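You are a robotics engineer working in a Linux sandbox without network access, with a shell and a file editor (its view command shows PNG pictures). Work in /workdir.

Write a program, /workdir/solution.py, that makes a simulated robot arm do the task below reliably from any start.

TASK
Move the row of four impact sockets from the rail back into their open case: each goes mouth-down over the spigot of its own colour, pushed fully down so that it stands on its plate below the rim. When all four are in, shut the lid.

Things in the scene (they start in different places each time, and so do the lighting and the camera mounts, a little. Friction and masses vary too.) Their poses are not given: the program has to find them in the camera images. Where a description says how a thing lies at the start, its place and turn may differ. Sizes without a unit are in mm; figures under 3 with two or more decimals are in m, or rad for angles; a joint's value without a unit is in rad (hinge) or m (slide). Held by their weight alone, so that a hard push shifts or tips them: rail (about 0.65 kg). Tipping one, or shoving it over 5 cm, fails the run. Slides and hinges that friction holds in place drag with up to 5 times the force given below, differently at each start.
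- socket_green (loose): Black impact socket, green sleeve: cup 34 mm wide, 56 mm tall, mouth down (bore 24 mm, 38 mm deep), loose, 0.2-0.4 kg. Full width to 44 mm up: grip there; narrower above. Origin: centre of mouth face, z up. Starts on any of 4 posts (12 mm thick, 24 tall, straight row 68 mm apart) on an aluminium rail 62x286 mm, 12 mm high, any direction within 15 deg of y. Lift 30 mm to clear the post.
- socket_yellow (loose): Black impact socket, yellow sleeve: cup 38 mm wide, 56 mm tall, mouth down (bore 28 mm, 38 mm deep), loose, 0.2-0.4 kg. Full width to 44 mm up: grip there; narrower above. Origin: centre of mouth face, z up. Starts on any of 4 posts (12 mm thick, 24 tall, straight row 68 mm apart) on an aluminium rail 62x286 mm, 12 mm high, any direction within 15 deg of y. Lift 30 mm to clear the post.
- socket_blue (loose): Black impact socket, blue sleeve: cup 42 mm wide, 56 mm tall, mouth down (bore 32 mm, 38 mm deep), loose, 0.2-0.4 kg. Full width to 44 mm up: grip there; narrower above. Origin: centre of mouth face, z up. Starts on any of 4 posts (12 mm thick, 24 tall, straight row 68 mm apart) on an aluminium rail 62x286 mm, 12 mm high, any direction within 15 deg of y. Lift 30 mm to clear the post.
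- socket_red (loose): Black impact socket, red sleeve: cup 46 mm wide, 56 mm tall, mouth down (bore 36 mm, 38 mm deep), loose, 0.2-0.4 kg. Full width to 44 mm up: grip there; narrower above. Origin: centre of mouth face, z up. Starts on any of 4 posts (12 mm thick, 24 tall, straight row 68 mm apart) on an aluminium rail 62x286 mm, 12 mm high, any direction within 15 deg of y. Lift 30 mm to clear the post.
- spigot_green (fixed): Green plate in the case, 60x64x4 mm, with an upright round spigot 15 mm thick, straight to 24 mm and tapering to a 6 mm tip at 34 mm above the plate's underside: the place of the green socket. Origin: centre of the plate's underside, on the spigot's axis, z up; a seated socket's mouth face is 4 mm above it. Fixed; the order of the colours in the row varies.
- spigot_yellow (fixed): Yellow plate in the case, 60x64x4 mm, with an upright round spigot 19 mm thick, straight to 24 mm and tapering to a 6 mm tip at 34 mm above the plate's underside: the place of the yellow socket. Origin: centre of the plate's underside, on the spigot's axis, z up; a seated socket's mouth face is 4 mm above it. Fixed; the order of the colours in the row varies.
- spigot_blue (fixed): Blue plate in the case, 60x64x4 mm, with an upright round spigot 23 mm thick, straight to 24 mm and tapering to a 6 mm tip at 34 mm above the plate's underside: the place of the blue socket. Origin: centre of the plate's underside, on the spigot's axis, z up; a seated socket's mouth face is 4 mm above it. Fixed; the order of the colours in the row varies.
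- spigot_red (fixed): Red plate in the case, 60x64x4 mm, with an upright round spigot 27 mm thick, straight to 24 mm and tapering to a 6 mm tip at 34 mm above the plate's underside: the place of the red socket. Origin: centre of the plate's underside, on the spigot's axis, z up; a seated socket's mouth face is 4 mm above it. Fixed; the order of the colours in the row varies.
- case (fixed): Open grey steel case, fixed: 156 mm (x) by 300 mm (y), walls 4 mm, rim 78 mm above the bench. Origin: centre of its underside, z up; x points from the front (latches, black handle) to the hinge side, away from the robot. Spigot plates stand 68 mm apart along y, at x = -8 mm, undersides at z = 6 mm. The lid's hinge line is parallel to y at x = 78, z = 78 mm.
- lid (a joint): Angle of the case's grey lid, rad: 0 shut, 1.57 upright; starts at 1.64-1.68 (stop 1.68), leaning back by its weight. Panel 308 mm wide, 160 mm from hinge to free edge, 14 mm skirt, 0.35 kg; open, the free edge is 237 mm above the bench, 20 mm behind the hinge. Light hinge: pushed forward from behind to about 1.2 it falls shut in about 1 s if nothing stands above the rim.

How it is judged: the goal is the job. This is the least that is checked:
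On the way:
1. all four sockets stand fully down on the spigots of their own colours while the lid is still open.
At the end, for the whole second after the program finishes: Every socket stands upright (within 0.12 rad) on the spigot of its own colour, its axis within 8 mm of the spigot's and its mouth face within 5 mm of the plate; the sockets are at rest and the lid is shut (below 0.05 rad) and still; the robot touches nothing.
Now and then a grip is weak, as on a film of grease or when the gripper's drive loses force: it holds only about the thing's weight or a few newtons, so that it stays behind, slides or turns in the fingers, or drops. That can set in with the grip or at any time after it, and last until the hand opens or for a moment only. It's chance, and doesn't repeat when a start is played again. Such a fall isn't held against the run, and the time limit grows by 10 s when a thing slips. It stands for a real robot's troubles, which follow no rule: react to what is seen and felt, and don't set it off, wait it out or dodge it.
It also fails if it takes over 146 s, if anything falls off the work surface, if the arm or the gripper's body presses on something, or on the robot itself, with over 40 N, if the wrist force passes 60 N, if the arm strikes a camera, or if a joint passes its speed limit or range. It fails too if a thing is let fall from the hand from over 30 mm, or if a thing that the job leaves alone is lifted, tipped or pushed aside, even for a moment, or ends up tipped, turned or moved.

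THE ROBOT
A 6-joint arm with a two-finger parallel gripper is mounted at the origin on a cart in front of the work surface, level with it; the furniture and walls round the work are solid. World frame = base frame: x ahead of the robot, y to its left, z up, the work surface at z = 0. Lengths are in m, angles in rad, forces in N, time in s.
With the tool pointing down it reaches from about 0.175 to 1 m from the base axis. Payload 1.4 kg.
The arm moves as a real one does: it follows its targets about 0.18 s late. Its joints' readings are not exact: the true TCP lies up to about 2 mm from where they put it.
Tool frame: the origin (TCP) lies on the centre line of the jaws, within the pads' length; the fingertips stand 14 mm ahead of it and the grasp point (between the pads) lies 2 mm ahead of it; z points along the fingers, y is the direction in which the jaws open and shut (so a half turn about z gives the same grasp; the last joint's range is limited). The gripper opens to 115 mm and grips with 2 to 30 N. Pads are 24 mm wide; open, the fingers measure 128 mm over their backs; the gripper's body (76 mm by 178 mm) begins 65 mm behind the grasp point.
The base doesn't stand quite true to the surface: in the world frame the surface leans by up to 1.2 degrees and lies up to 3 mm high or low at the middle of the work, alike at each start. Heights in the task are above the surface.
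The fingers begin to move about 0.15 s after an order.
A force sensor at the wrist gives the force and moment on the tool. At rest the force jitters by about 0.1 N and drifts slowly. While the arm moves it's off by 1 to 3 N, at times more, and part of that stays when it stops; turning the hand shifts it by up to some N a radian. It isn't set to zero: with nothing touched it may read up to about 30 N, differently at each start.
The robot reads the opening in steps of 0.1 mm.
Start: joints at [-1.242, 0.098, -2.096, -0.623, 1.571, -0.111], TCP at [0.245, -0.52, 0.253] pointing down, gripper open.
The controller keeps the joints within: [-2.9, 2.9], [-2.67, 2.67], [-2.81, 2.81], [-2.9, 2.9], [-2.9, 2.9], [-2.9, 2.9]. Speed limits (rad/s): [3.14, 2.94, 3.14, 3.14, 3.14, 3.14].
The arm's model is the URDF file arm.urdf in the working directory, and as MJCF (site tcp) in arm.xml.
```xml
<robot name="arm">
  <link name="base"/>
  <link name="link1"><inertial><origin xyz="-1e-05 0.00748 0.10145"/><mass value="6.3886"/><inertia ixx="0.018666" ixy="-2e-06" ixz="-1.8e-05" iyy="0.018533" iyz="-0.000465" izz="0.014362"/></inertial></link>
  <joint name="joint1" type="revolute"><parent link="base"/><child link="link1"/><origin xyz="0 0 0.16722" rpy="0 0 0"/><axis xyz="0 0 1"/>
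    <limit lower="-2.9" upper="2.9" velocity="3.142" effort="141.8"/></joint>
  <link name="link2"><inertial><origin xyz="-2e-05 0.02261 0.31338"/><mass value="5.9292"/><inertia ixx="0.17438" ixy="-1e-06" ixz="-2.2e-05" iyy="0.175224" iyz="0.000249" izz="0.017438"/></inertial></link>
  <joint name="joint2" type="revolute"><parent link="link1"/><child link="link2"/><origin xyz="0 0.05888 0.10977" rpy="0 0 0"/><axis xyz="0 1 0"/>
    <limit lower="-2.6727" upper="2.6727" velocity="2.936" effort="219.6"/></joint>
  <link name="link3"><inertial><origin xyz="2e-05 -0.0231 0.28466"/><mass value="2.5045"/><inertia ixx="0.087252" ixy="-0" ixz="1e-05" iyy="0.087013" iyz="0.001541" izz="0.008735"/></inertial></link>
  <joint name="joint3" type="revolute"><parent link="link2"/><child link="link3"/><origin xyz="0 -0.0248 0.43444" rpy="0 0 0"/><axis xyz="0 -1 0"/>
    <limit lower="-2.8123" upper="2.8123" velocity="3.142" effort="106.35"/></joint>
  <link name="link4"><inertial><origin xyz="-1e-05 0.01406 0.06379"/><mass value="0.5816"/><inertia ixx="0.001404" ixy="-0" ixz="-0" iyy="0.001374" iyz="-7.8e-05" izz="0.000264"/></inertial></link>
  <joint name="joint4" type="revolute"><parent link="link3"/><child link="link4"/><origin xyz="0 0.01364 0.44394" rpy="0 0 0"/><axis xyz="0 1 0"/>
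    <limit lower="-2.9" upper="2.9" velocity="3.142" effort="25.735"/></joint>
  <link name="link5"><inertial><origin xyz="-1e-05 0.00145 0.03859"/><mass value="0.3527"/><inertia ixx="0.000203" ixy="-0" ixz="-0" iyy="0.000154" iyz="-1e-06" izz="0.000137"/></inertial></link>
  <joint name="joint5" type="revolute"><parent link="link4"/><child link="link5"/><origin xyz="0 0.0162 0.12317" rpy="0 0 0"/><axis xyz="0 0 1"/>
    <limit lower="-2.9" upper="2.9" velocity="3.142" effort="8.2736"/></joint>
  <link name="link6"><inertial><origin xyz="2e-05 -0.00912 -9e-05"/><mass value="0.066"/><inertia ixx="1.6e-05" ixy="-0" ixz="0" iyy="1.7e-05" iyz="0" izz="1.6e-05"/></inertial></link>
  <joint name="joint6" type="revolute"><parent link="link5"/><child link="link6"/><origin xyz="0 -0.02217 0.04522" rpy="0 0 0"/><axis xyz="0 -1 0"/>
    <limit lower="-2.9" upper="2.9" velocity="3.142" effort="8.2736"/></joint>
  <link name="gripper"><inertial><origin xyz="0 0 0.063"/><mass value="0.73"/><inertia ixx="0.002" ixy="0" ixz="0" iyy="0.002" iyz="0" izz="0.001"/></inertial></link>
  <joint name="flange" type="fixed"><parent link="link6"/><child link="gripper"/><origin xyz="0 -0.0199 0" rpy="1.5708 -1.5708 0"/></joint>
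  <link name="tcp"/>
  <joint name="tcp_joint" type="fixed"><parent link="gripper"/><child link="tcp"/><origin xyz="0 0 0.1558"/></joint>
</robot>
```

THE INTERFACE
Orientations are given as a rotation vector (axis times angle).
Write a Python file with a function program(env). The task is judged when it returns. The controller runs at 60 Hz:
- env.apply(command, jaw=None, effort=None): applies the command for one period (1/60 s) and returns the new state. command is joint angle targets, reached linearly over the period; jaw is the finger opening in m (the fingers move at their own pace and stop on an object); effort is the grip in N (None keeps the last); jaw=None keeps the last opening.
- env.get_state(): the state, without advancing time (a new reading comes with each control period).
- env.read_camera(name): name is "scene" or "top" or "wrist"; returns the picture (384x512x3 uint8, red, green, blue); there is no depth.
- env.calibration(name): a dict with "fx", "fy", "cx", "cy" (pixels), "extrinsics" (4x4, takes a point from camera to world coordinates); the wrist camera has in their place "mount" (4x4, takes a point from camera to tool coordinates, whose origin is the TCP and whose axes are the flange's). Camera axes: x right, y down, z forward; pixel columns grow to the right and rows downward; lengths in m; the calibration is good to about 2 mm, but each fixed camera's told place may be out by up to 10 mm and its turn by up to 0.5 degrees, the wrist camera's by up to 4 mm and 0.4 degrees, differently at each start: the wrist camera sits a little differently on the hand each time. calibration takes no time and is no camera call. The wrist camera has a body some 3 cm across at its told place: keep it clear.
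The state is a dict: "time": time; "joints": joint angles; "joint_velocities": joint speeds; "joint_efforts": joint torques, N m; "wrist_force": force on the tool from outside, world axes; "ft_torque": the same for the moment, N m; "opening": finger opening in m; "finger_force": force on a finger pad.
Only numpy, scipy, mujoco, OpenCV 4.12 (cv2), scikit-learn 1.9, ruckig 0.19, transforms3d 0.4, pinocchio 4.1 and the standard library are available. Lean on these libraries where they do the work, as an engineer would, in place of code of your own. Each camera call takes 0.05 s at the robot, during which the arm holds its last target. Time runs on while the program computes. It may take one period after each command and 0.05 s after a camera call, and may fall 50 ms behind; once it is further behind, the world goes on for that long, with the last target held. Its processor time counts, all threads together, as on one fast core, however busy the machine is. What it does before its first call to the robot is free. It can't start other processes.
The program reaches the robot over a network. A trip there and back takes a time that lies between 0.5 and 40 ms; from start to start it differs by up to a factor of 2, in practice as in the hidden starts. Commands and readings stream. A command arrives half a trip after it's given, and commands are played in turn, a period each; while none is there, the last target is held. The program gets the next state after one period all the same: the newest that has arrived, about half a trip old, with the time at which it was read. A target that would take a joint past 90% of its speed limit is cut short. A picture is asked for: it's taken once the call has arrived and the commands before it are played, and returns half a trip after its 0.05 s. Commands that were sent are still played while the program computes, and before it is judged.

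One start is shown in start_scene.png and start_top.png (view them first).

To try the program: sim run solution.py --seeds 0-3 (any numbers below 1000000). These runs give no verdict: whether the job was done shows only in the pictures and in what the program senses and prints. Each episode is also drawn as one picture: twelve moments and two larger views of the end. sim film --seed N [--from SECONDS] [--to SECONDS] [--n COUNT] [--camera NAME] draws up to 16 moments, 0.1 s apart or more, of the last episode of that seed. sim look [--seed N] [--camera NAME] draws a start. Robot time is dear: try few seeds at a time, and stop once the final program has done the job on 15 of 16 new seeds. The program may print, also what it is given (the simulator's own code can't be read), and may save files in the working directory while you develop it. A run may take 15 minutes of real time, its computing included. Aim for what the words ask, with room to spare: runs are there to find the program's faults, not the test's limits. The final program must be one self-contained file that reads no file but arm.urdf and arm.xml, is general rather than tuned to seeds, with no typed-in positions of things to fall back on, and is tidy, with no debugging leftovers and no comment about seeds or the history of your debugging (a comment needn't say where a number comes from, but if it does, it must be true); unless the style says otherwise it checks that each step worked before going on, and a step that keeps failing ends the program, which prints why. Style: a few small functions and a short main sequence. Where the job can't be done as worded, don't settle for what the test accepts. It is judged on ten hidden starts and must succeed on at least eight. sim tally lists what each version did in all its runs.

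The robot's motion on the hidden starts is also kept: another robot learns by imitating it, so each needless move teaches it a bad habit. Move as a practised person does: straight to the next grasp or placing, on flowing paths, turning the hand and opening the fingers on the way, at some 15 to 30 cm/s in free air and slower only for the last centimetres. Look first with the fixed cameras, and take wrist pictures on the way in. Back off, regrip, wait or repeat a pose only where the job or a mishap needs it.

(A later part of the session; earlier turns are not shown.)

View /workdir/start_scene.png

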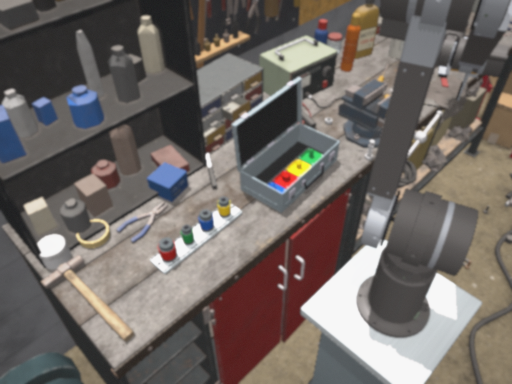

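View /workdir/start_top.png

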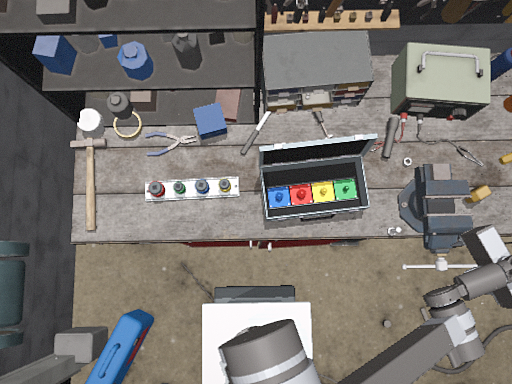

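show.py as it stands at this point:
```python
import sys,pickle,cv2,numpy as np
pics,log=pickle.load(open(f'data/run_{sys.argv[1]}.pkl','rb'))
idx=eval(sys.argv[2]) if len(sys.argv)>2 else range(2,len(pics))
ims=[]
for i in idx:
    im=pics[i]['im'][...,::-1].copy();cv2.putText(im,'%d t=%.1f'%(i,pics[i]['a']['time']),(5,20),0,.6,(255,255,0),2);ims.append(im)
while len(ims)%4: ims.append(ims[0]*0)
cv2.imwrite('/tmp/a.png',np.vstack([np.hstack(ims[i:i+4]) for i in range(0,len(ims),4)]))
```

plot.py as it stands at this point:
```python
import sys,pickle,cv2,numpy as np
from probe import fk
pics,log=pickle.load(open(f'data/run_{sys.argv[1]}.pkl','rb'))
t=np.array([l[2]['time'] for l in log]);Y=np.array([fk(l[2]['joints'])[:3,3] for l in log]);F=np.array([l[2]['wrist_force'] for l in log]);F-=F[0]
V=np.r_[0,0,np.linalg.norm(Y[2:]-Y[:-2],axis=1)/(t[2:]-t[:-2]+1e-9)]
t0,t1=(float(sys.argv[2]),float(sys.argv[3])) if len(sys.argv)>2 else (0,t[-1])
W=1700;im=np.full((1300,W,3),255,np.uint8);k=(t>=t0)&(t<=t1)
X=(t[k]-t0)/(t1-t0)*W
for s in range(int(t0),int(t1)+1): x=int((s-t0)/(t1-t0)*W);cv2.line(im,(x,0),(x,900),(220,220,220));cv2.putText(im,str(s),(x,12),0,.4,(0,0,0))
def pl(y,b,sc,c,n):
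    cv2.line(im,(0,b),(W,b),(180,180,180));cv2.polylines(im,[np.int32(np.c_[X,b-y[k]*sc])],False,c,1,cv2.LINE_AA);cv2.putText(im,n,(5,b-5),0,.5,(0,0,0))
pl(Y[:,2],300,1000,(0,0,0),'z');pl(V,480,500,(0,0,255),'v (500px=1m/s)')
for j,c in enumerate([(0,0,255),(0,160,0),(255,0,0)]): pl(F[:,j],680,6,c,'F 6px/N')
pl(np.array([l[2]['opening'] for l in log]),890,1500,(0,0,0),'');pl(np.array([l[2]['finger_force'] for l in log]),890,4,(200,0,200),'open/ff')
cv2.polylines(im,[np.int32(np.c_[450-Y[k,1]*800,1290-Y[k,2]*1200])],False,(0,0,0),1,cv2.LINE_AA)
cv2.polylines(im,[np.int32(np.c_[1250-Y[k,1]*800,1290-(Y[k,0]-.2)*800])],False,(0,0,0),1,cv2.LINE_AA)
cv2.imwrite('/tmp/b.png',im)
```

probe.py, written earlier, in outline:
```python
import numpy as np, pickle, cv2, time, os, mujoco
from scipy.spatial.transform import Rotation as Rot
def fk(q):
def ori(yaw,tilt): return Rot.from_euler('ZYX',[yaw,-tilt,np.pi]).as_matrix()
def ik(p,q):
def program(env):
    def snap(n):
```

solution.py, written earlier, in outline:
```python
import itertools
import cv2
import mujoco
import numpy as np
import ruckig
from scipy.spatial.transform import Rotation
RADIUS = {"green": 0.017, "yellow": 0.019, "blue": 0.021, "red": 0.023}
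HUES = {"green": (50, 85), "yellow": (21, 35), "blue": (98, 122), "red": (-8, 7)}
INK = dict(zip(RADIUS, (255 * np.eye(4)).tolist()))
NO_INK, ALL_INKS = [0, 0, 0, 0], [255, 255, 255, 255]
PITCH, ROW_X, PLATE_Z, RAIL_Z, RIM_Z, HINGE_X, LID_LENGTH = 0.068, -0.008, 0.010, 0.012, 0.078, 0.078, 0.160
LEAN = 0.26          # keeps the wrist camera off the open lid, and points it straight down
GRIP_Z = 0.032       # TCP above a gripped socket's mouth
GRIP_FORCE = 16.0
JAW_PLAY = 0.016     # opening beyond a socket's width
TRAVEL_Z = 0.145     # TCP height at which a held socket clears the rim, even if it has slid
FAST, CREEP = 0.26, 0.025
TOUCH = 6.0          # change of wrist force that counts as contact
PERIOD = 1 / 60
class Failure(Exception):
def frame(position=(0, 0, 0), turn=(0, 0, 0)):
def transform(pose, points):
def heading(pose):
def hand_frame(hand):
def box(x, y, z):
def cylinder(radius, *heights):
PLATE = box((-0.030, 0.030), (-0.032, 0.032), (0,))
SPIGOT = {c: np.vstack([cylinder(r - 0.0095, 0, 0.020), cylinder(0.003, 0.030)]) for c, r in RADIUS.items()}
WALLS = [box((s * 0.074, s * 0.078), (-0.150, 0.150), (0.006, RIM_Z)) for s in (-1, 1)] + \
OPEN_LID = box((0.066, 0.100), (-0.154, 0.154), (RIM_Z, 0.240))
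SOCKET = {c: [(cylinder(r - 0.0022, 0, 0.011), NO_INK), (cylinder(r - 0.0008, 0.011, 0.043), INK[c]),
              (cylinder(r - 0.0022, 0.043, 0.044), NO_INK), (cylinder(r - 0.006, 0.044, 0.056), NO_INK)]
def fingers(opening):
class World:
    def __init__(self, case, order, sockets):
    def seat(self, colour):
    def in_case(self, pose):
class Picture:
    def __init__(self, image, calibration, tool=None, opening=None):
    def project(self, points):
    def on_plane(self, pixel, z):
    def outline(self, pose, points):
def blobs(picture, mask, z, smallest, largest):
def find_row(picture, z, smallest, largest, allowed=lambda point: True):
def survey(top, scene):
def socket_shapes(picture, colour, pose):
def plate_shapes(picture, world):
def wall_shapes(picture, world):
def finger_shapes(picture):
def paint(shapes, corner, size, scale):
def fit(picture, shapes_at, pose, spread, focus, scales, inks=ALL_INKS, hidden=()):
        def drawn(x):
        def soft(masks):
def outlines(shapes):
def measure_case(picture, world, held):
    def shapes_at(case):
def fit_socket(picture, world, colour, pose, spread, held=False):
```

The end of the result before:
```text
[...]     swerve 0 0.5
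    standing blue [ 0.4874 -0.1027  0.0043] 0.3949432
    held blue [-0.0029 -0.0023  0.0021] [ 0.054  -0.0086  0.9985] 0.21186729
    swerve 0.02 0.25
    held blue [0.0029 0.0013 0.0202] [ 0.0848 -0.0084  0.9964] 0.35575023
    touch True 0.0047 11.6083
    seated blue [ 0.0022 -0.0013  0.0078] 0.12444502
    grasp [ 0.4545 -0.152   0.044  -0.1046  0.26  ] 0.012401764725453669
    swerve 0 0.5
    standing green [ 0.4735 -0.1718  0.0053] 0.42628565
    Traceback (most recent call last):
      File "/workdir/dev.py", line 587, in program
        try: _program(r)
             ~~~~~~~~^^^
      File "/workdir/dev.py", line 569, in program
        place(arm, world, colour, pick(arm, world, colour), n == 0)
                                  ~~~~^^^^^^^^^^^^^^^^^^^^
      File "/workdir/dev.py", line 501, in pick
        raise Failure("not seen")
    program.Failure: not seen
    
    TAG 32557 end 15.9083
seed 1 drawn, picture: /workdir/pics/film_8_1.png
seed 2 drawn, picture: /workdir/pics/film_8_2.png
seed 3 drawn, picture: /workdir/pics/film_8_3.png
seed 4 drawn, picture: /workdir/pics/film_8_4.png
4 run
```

```bash
cd /workdir; python show.py 76348 "range(2,10)"; cp /tmp/a.png /tmp/a1.png; python show.py 01518 "range(2,10)"; cp /tmp/a.png /tmp/a2.png; python show.py 32557 "range(2,14)"; cp /tmp/a.png /tmp/a3.png; python plot.py 01518 2.5 5
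```

View /tmp/a1.png

View /tmp/a2.png

View /tmp/a3.png

View /tmp/b.png

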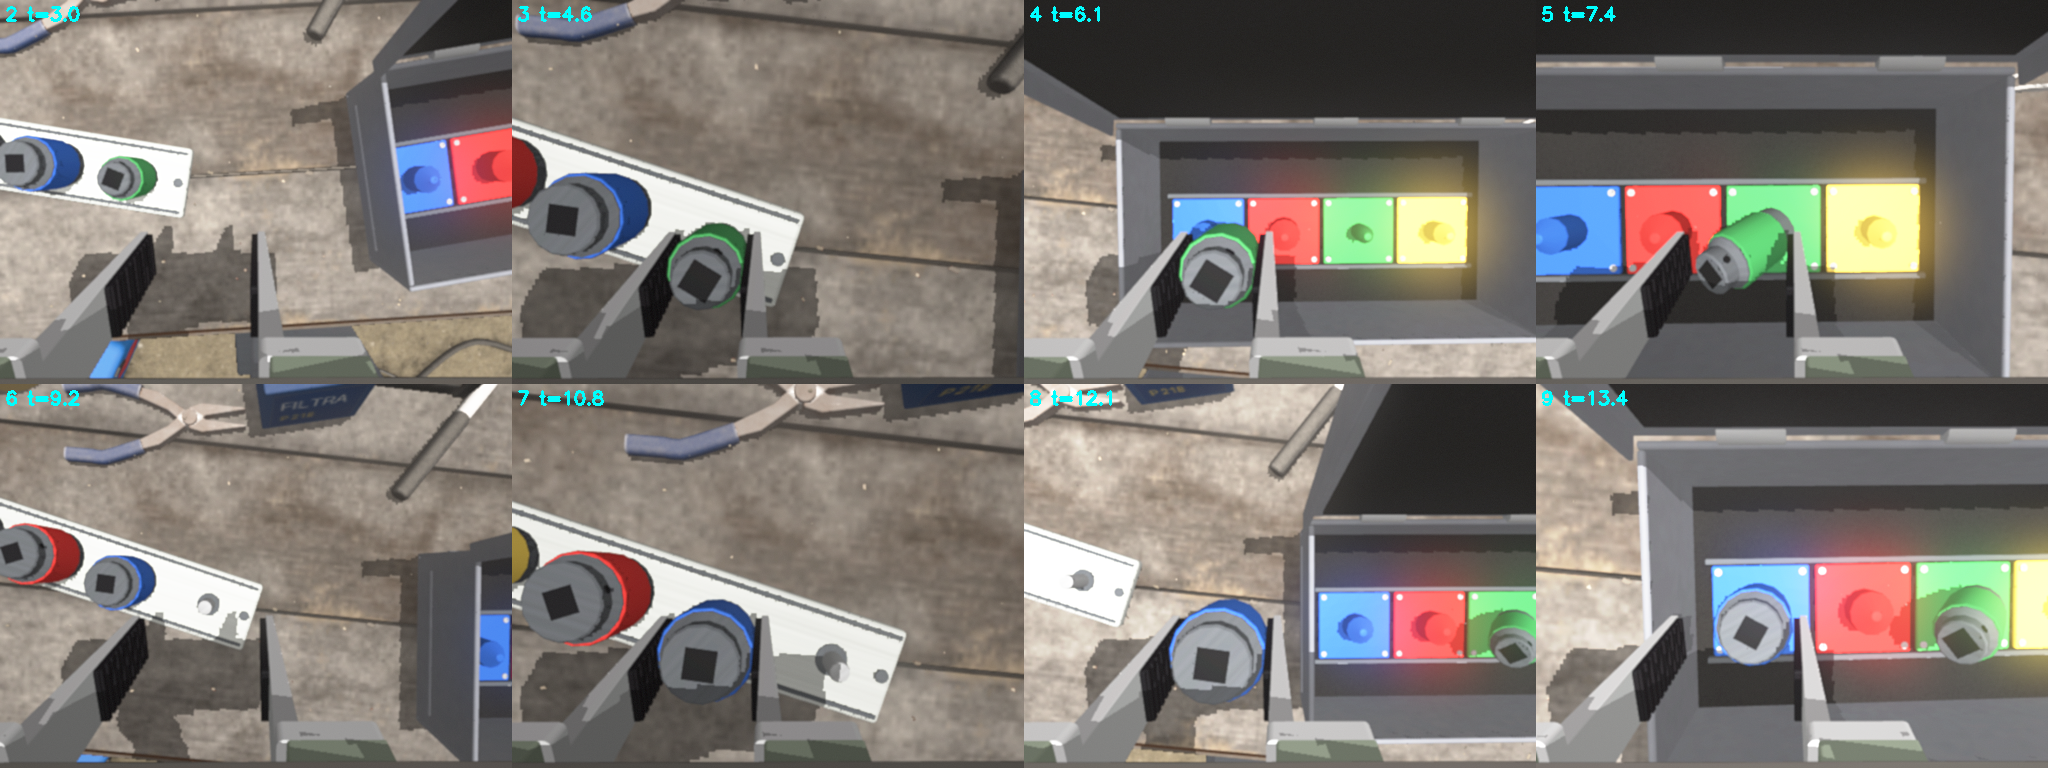

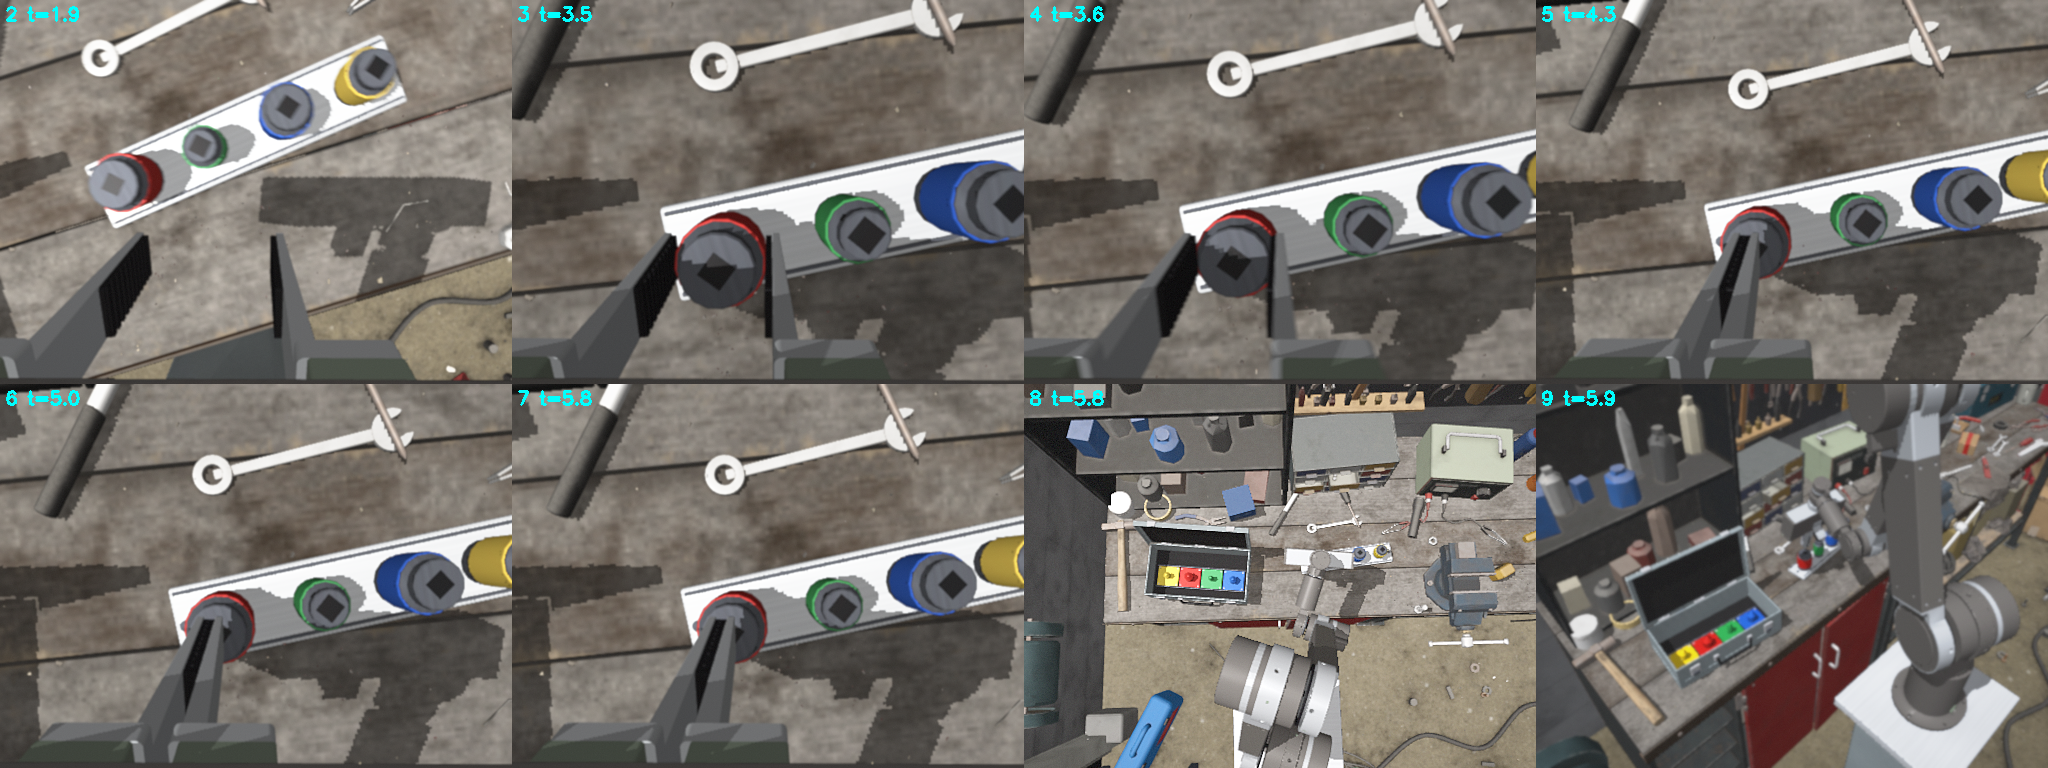

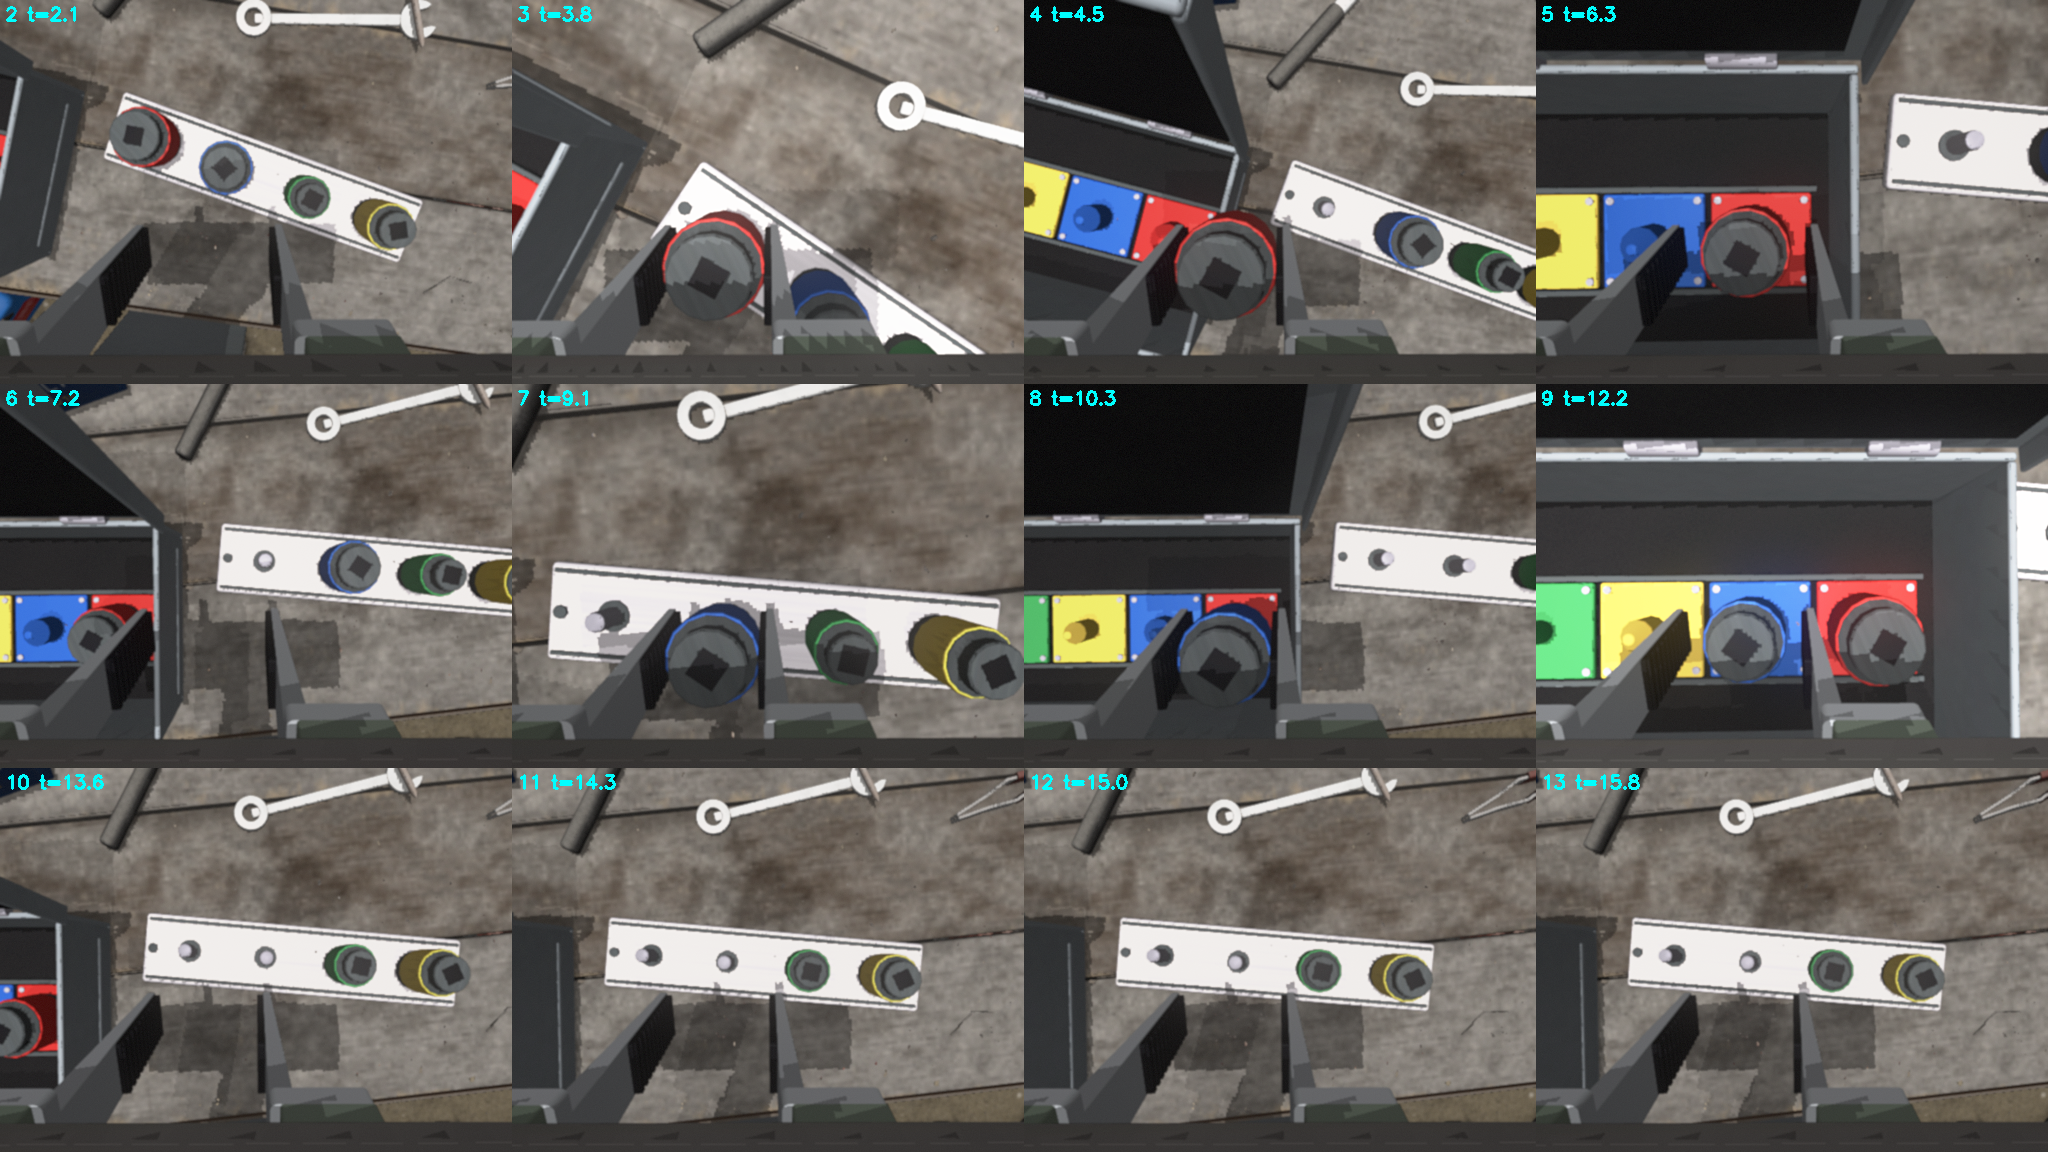

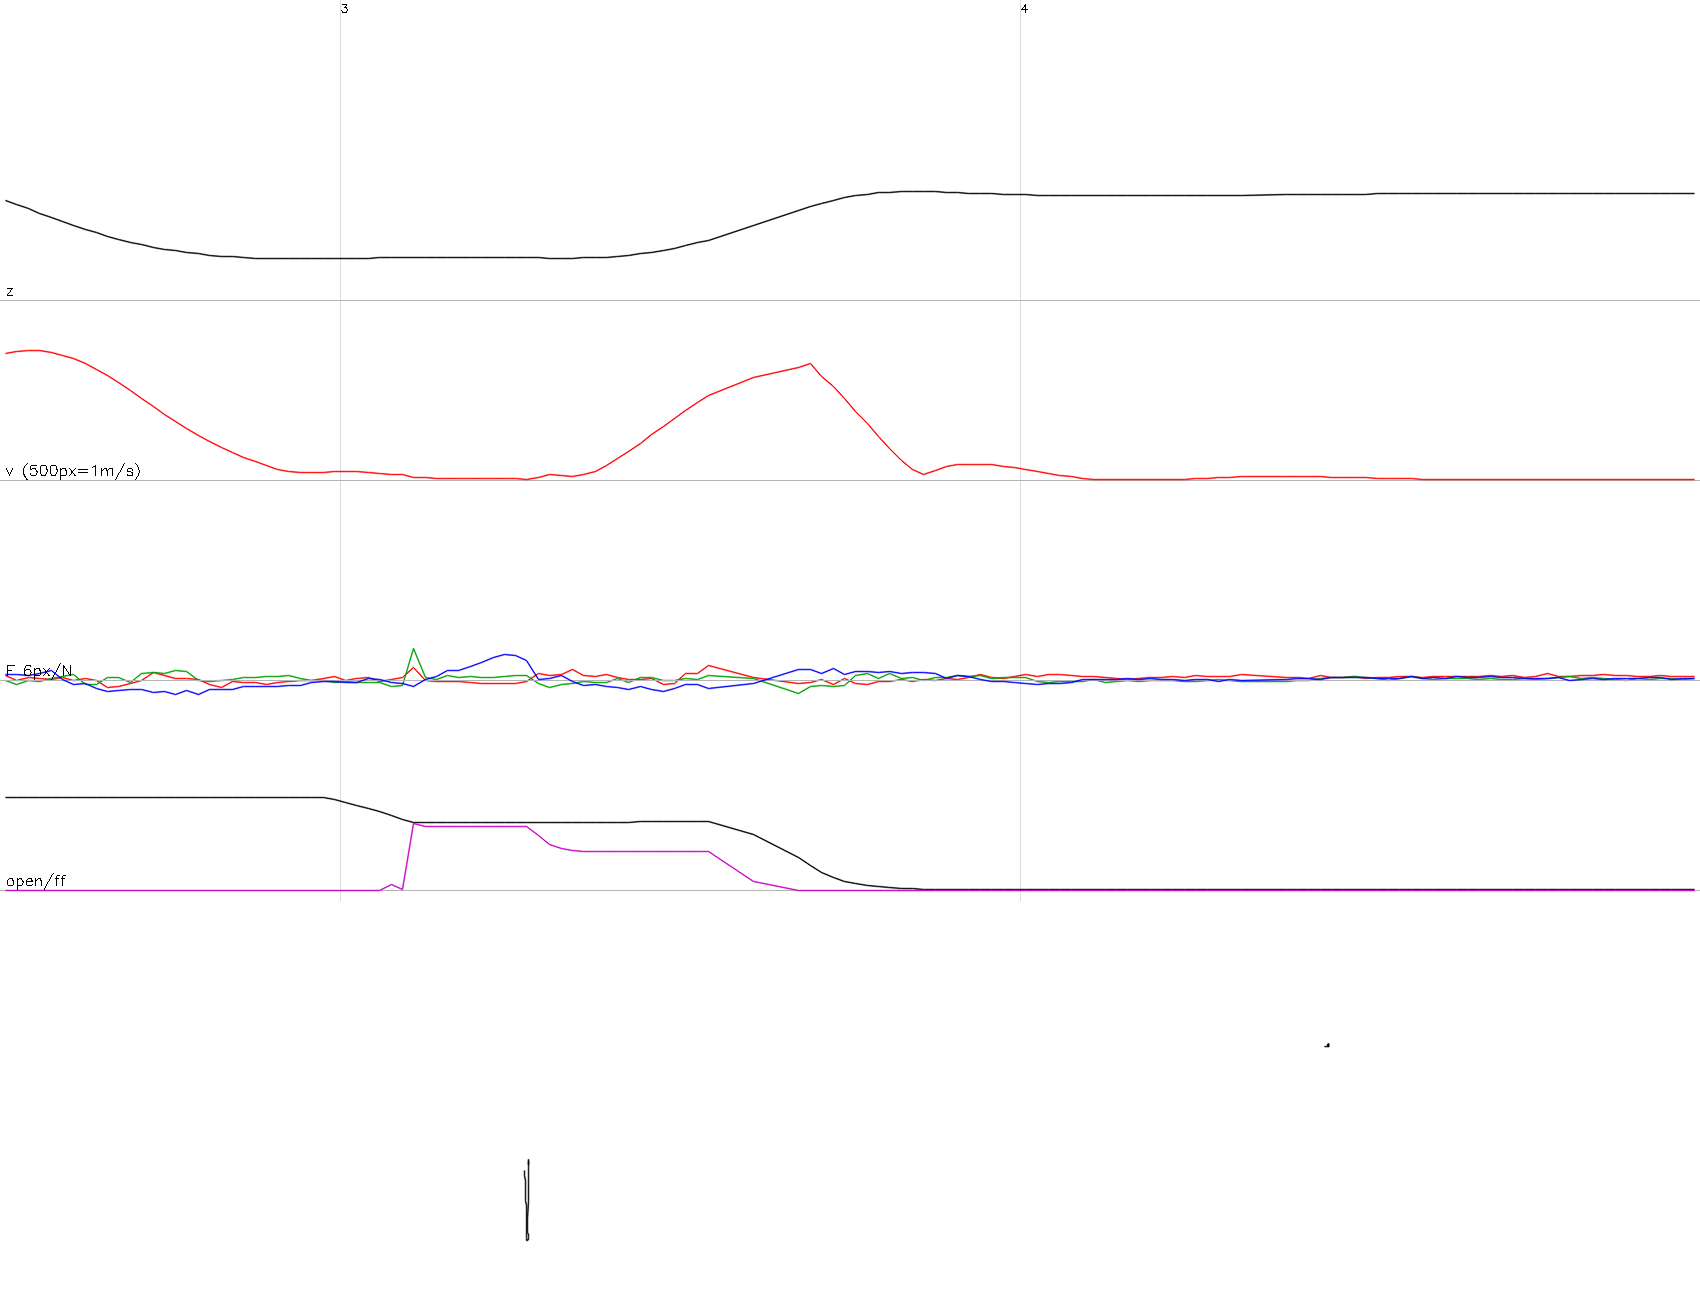

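```bash
cd /workdir; cat > t8.py <<'E'
from solution import *
import pickle
from probe import fk
def load(tag):
    pics,log=pickle.load(open(f'data/run_{tag}.pkl','rb'))
    return [Picture(p['im'],p['c'],*( (fk(p['a']['joints']),p['a']['opening']) if p['n']=='wrist' else ())) for p in pics]
COL=np.array([(0,255,0),(0,255,255),(255,80,0),(0,0,255)])
def vis(p): return np.uint8(np.clip(p.masks/255@COL+p.image[...,::-1]//4,0,255))
if __name__=='__main__':
  out=[]
  for tag,i in (('76348',4),('76348',9),('32557',7),('32557',8),('32557',10),('96386',17)):
    p=load(tag)[i];out.append(cv2.resize(np.hstack([p.image[140:330,60:,::-1],vis(p)[140:330,60:]]),None,fx=1.8,fy=1.8))
  cv2.imwrite('/tmp/a.png',np.vstack(out))
  p=load('76348')[4];h=cv2.cvtColor(p.image,cv2.COLOR_RGB2HSV)
  print(np.c_[p.image[215,436:475:2],h[215,436:475:2]].tolist()); print(np.c_[p.image[175:204:2,260],h[175:204:2,260]].tolist())
  p=load('32557')[7];h=cv2.cvtColor(p.image,cv2.COLOR_RGB2HSV)
  print(np.c_[p.image[216:240,208],h[216:240,208]].tolist());print(h[240,325],h[262,420])
E
python t8.py
```

View /tmp/a.png

```text
[[255, 255, 185, 30, 70, 255], [255, 255, 184, 30, 71, 255], [255, 255, 184, 30, 71, 255], [255, 255, 126, 30, 129, 255], [154, 131, 69, 22, 141, 154], [153, 130, 70, 22, 138, 153], [151, 128, 69, 22, 138, 151], [147, 125, 69, 22, 135, 147], [144, 124, 70, 22, 131, 144], [154, 137, 99, 21, 91, 154], [155, 140, 107, 21, 79, 155], [154, 139, 107, 20, 78, 154], [148, 134, 105, 20, 74, 148], [147, 133, 105, 20, 73, 147], [144, 130, 104, 20, 71, 144], [141, 129, 105, 20, 65, 141], [137, 124, 102, 19, 65, 137], [133, 123, 101, 21, 61, 133], [131, 120, 100, 19, 60, 131], [127, 118, 100, 20, 54, 127]]
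[[106, 77, 76, 1, 72, 106], [109, 78, 77, 1, 75, 109], [110, 79, 78, 1, 74, 110], [112, 78, 77, 1, 80, 112], [114, 78, 77, 1, 83, 114], [117, 80, 79, 1, 83, 117], [118, 81, 80, 1, 82, 118], [119, 79, 79, 0, 86, 119], [119, 77, 77, 0, 90, 119], [142, 113, 117, 176, 52, 142], [184, 169, 175, 168, 21, 184], [185, 136, 141, 177, 68, 185], [255, 105, 100, 1, 155, 255], [255, 126, 119, 2, 136, 255], [255, 124, 118, 1, 137, 255]]
[[241, 238, 236, 12, 5, 241], [232, 228, 227, 6, 5, 232], [173, 169, 169, 0, 6, 173], [99, 99, 108, 120, 21, 108], [52, 57, 77, 114, 83, 77], [40, 48, 72, 113, 113, 72], [43, 50, 74, 113, 107, 74], [43, 50, 75, 113, 109, 75], [43, 51, 74, 112, 107, 74], [42, 50, 72, 112, 106, 72], [44, 50, 74, 114, 103, 74], [44, 54, 85, 113, 123, 85], [50, 71, 122, 111, 150, 122], [63, 99, 174, 110, 163, 174], [74, 118, 209, 110, 165, 209], [74, 113, 195, 110, 158, 195], [73, 91, 137, 112, 119, 137], [77, 81, 89, 110, 34, 89], [80, 82, 81, 75, 6, 82], [79, 81, 82, 100, 9, 82], [80, 82, 84, 105, 12, 84], [79, 82, 83, 98, 12, 83], [79, 81, 84, 108, 15, 84], [79, 82, 82, 90, 9, 82]]
[ 66  75 106] [ 22 134  95]
```

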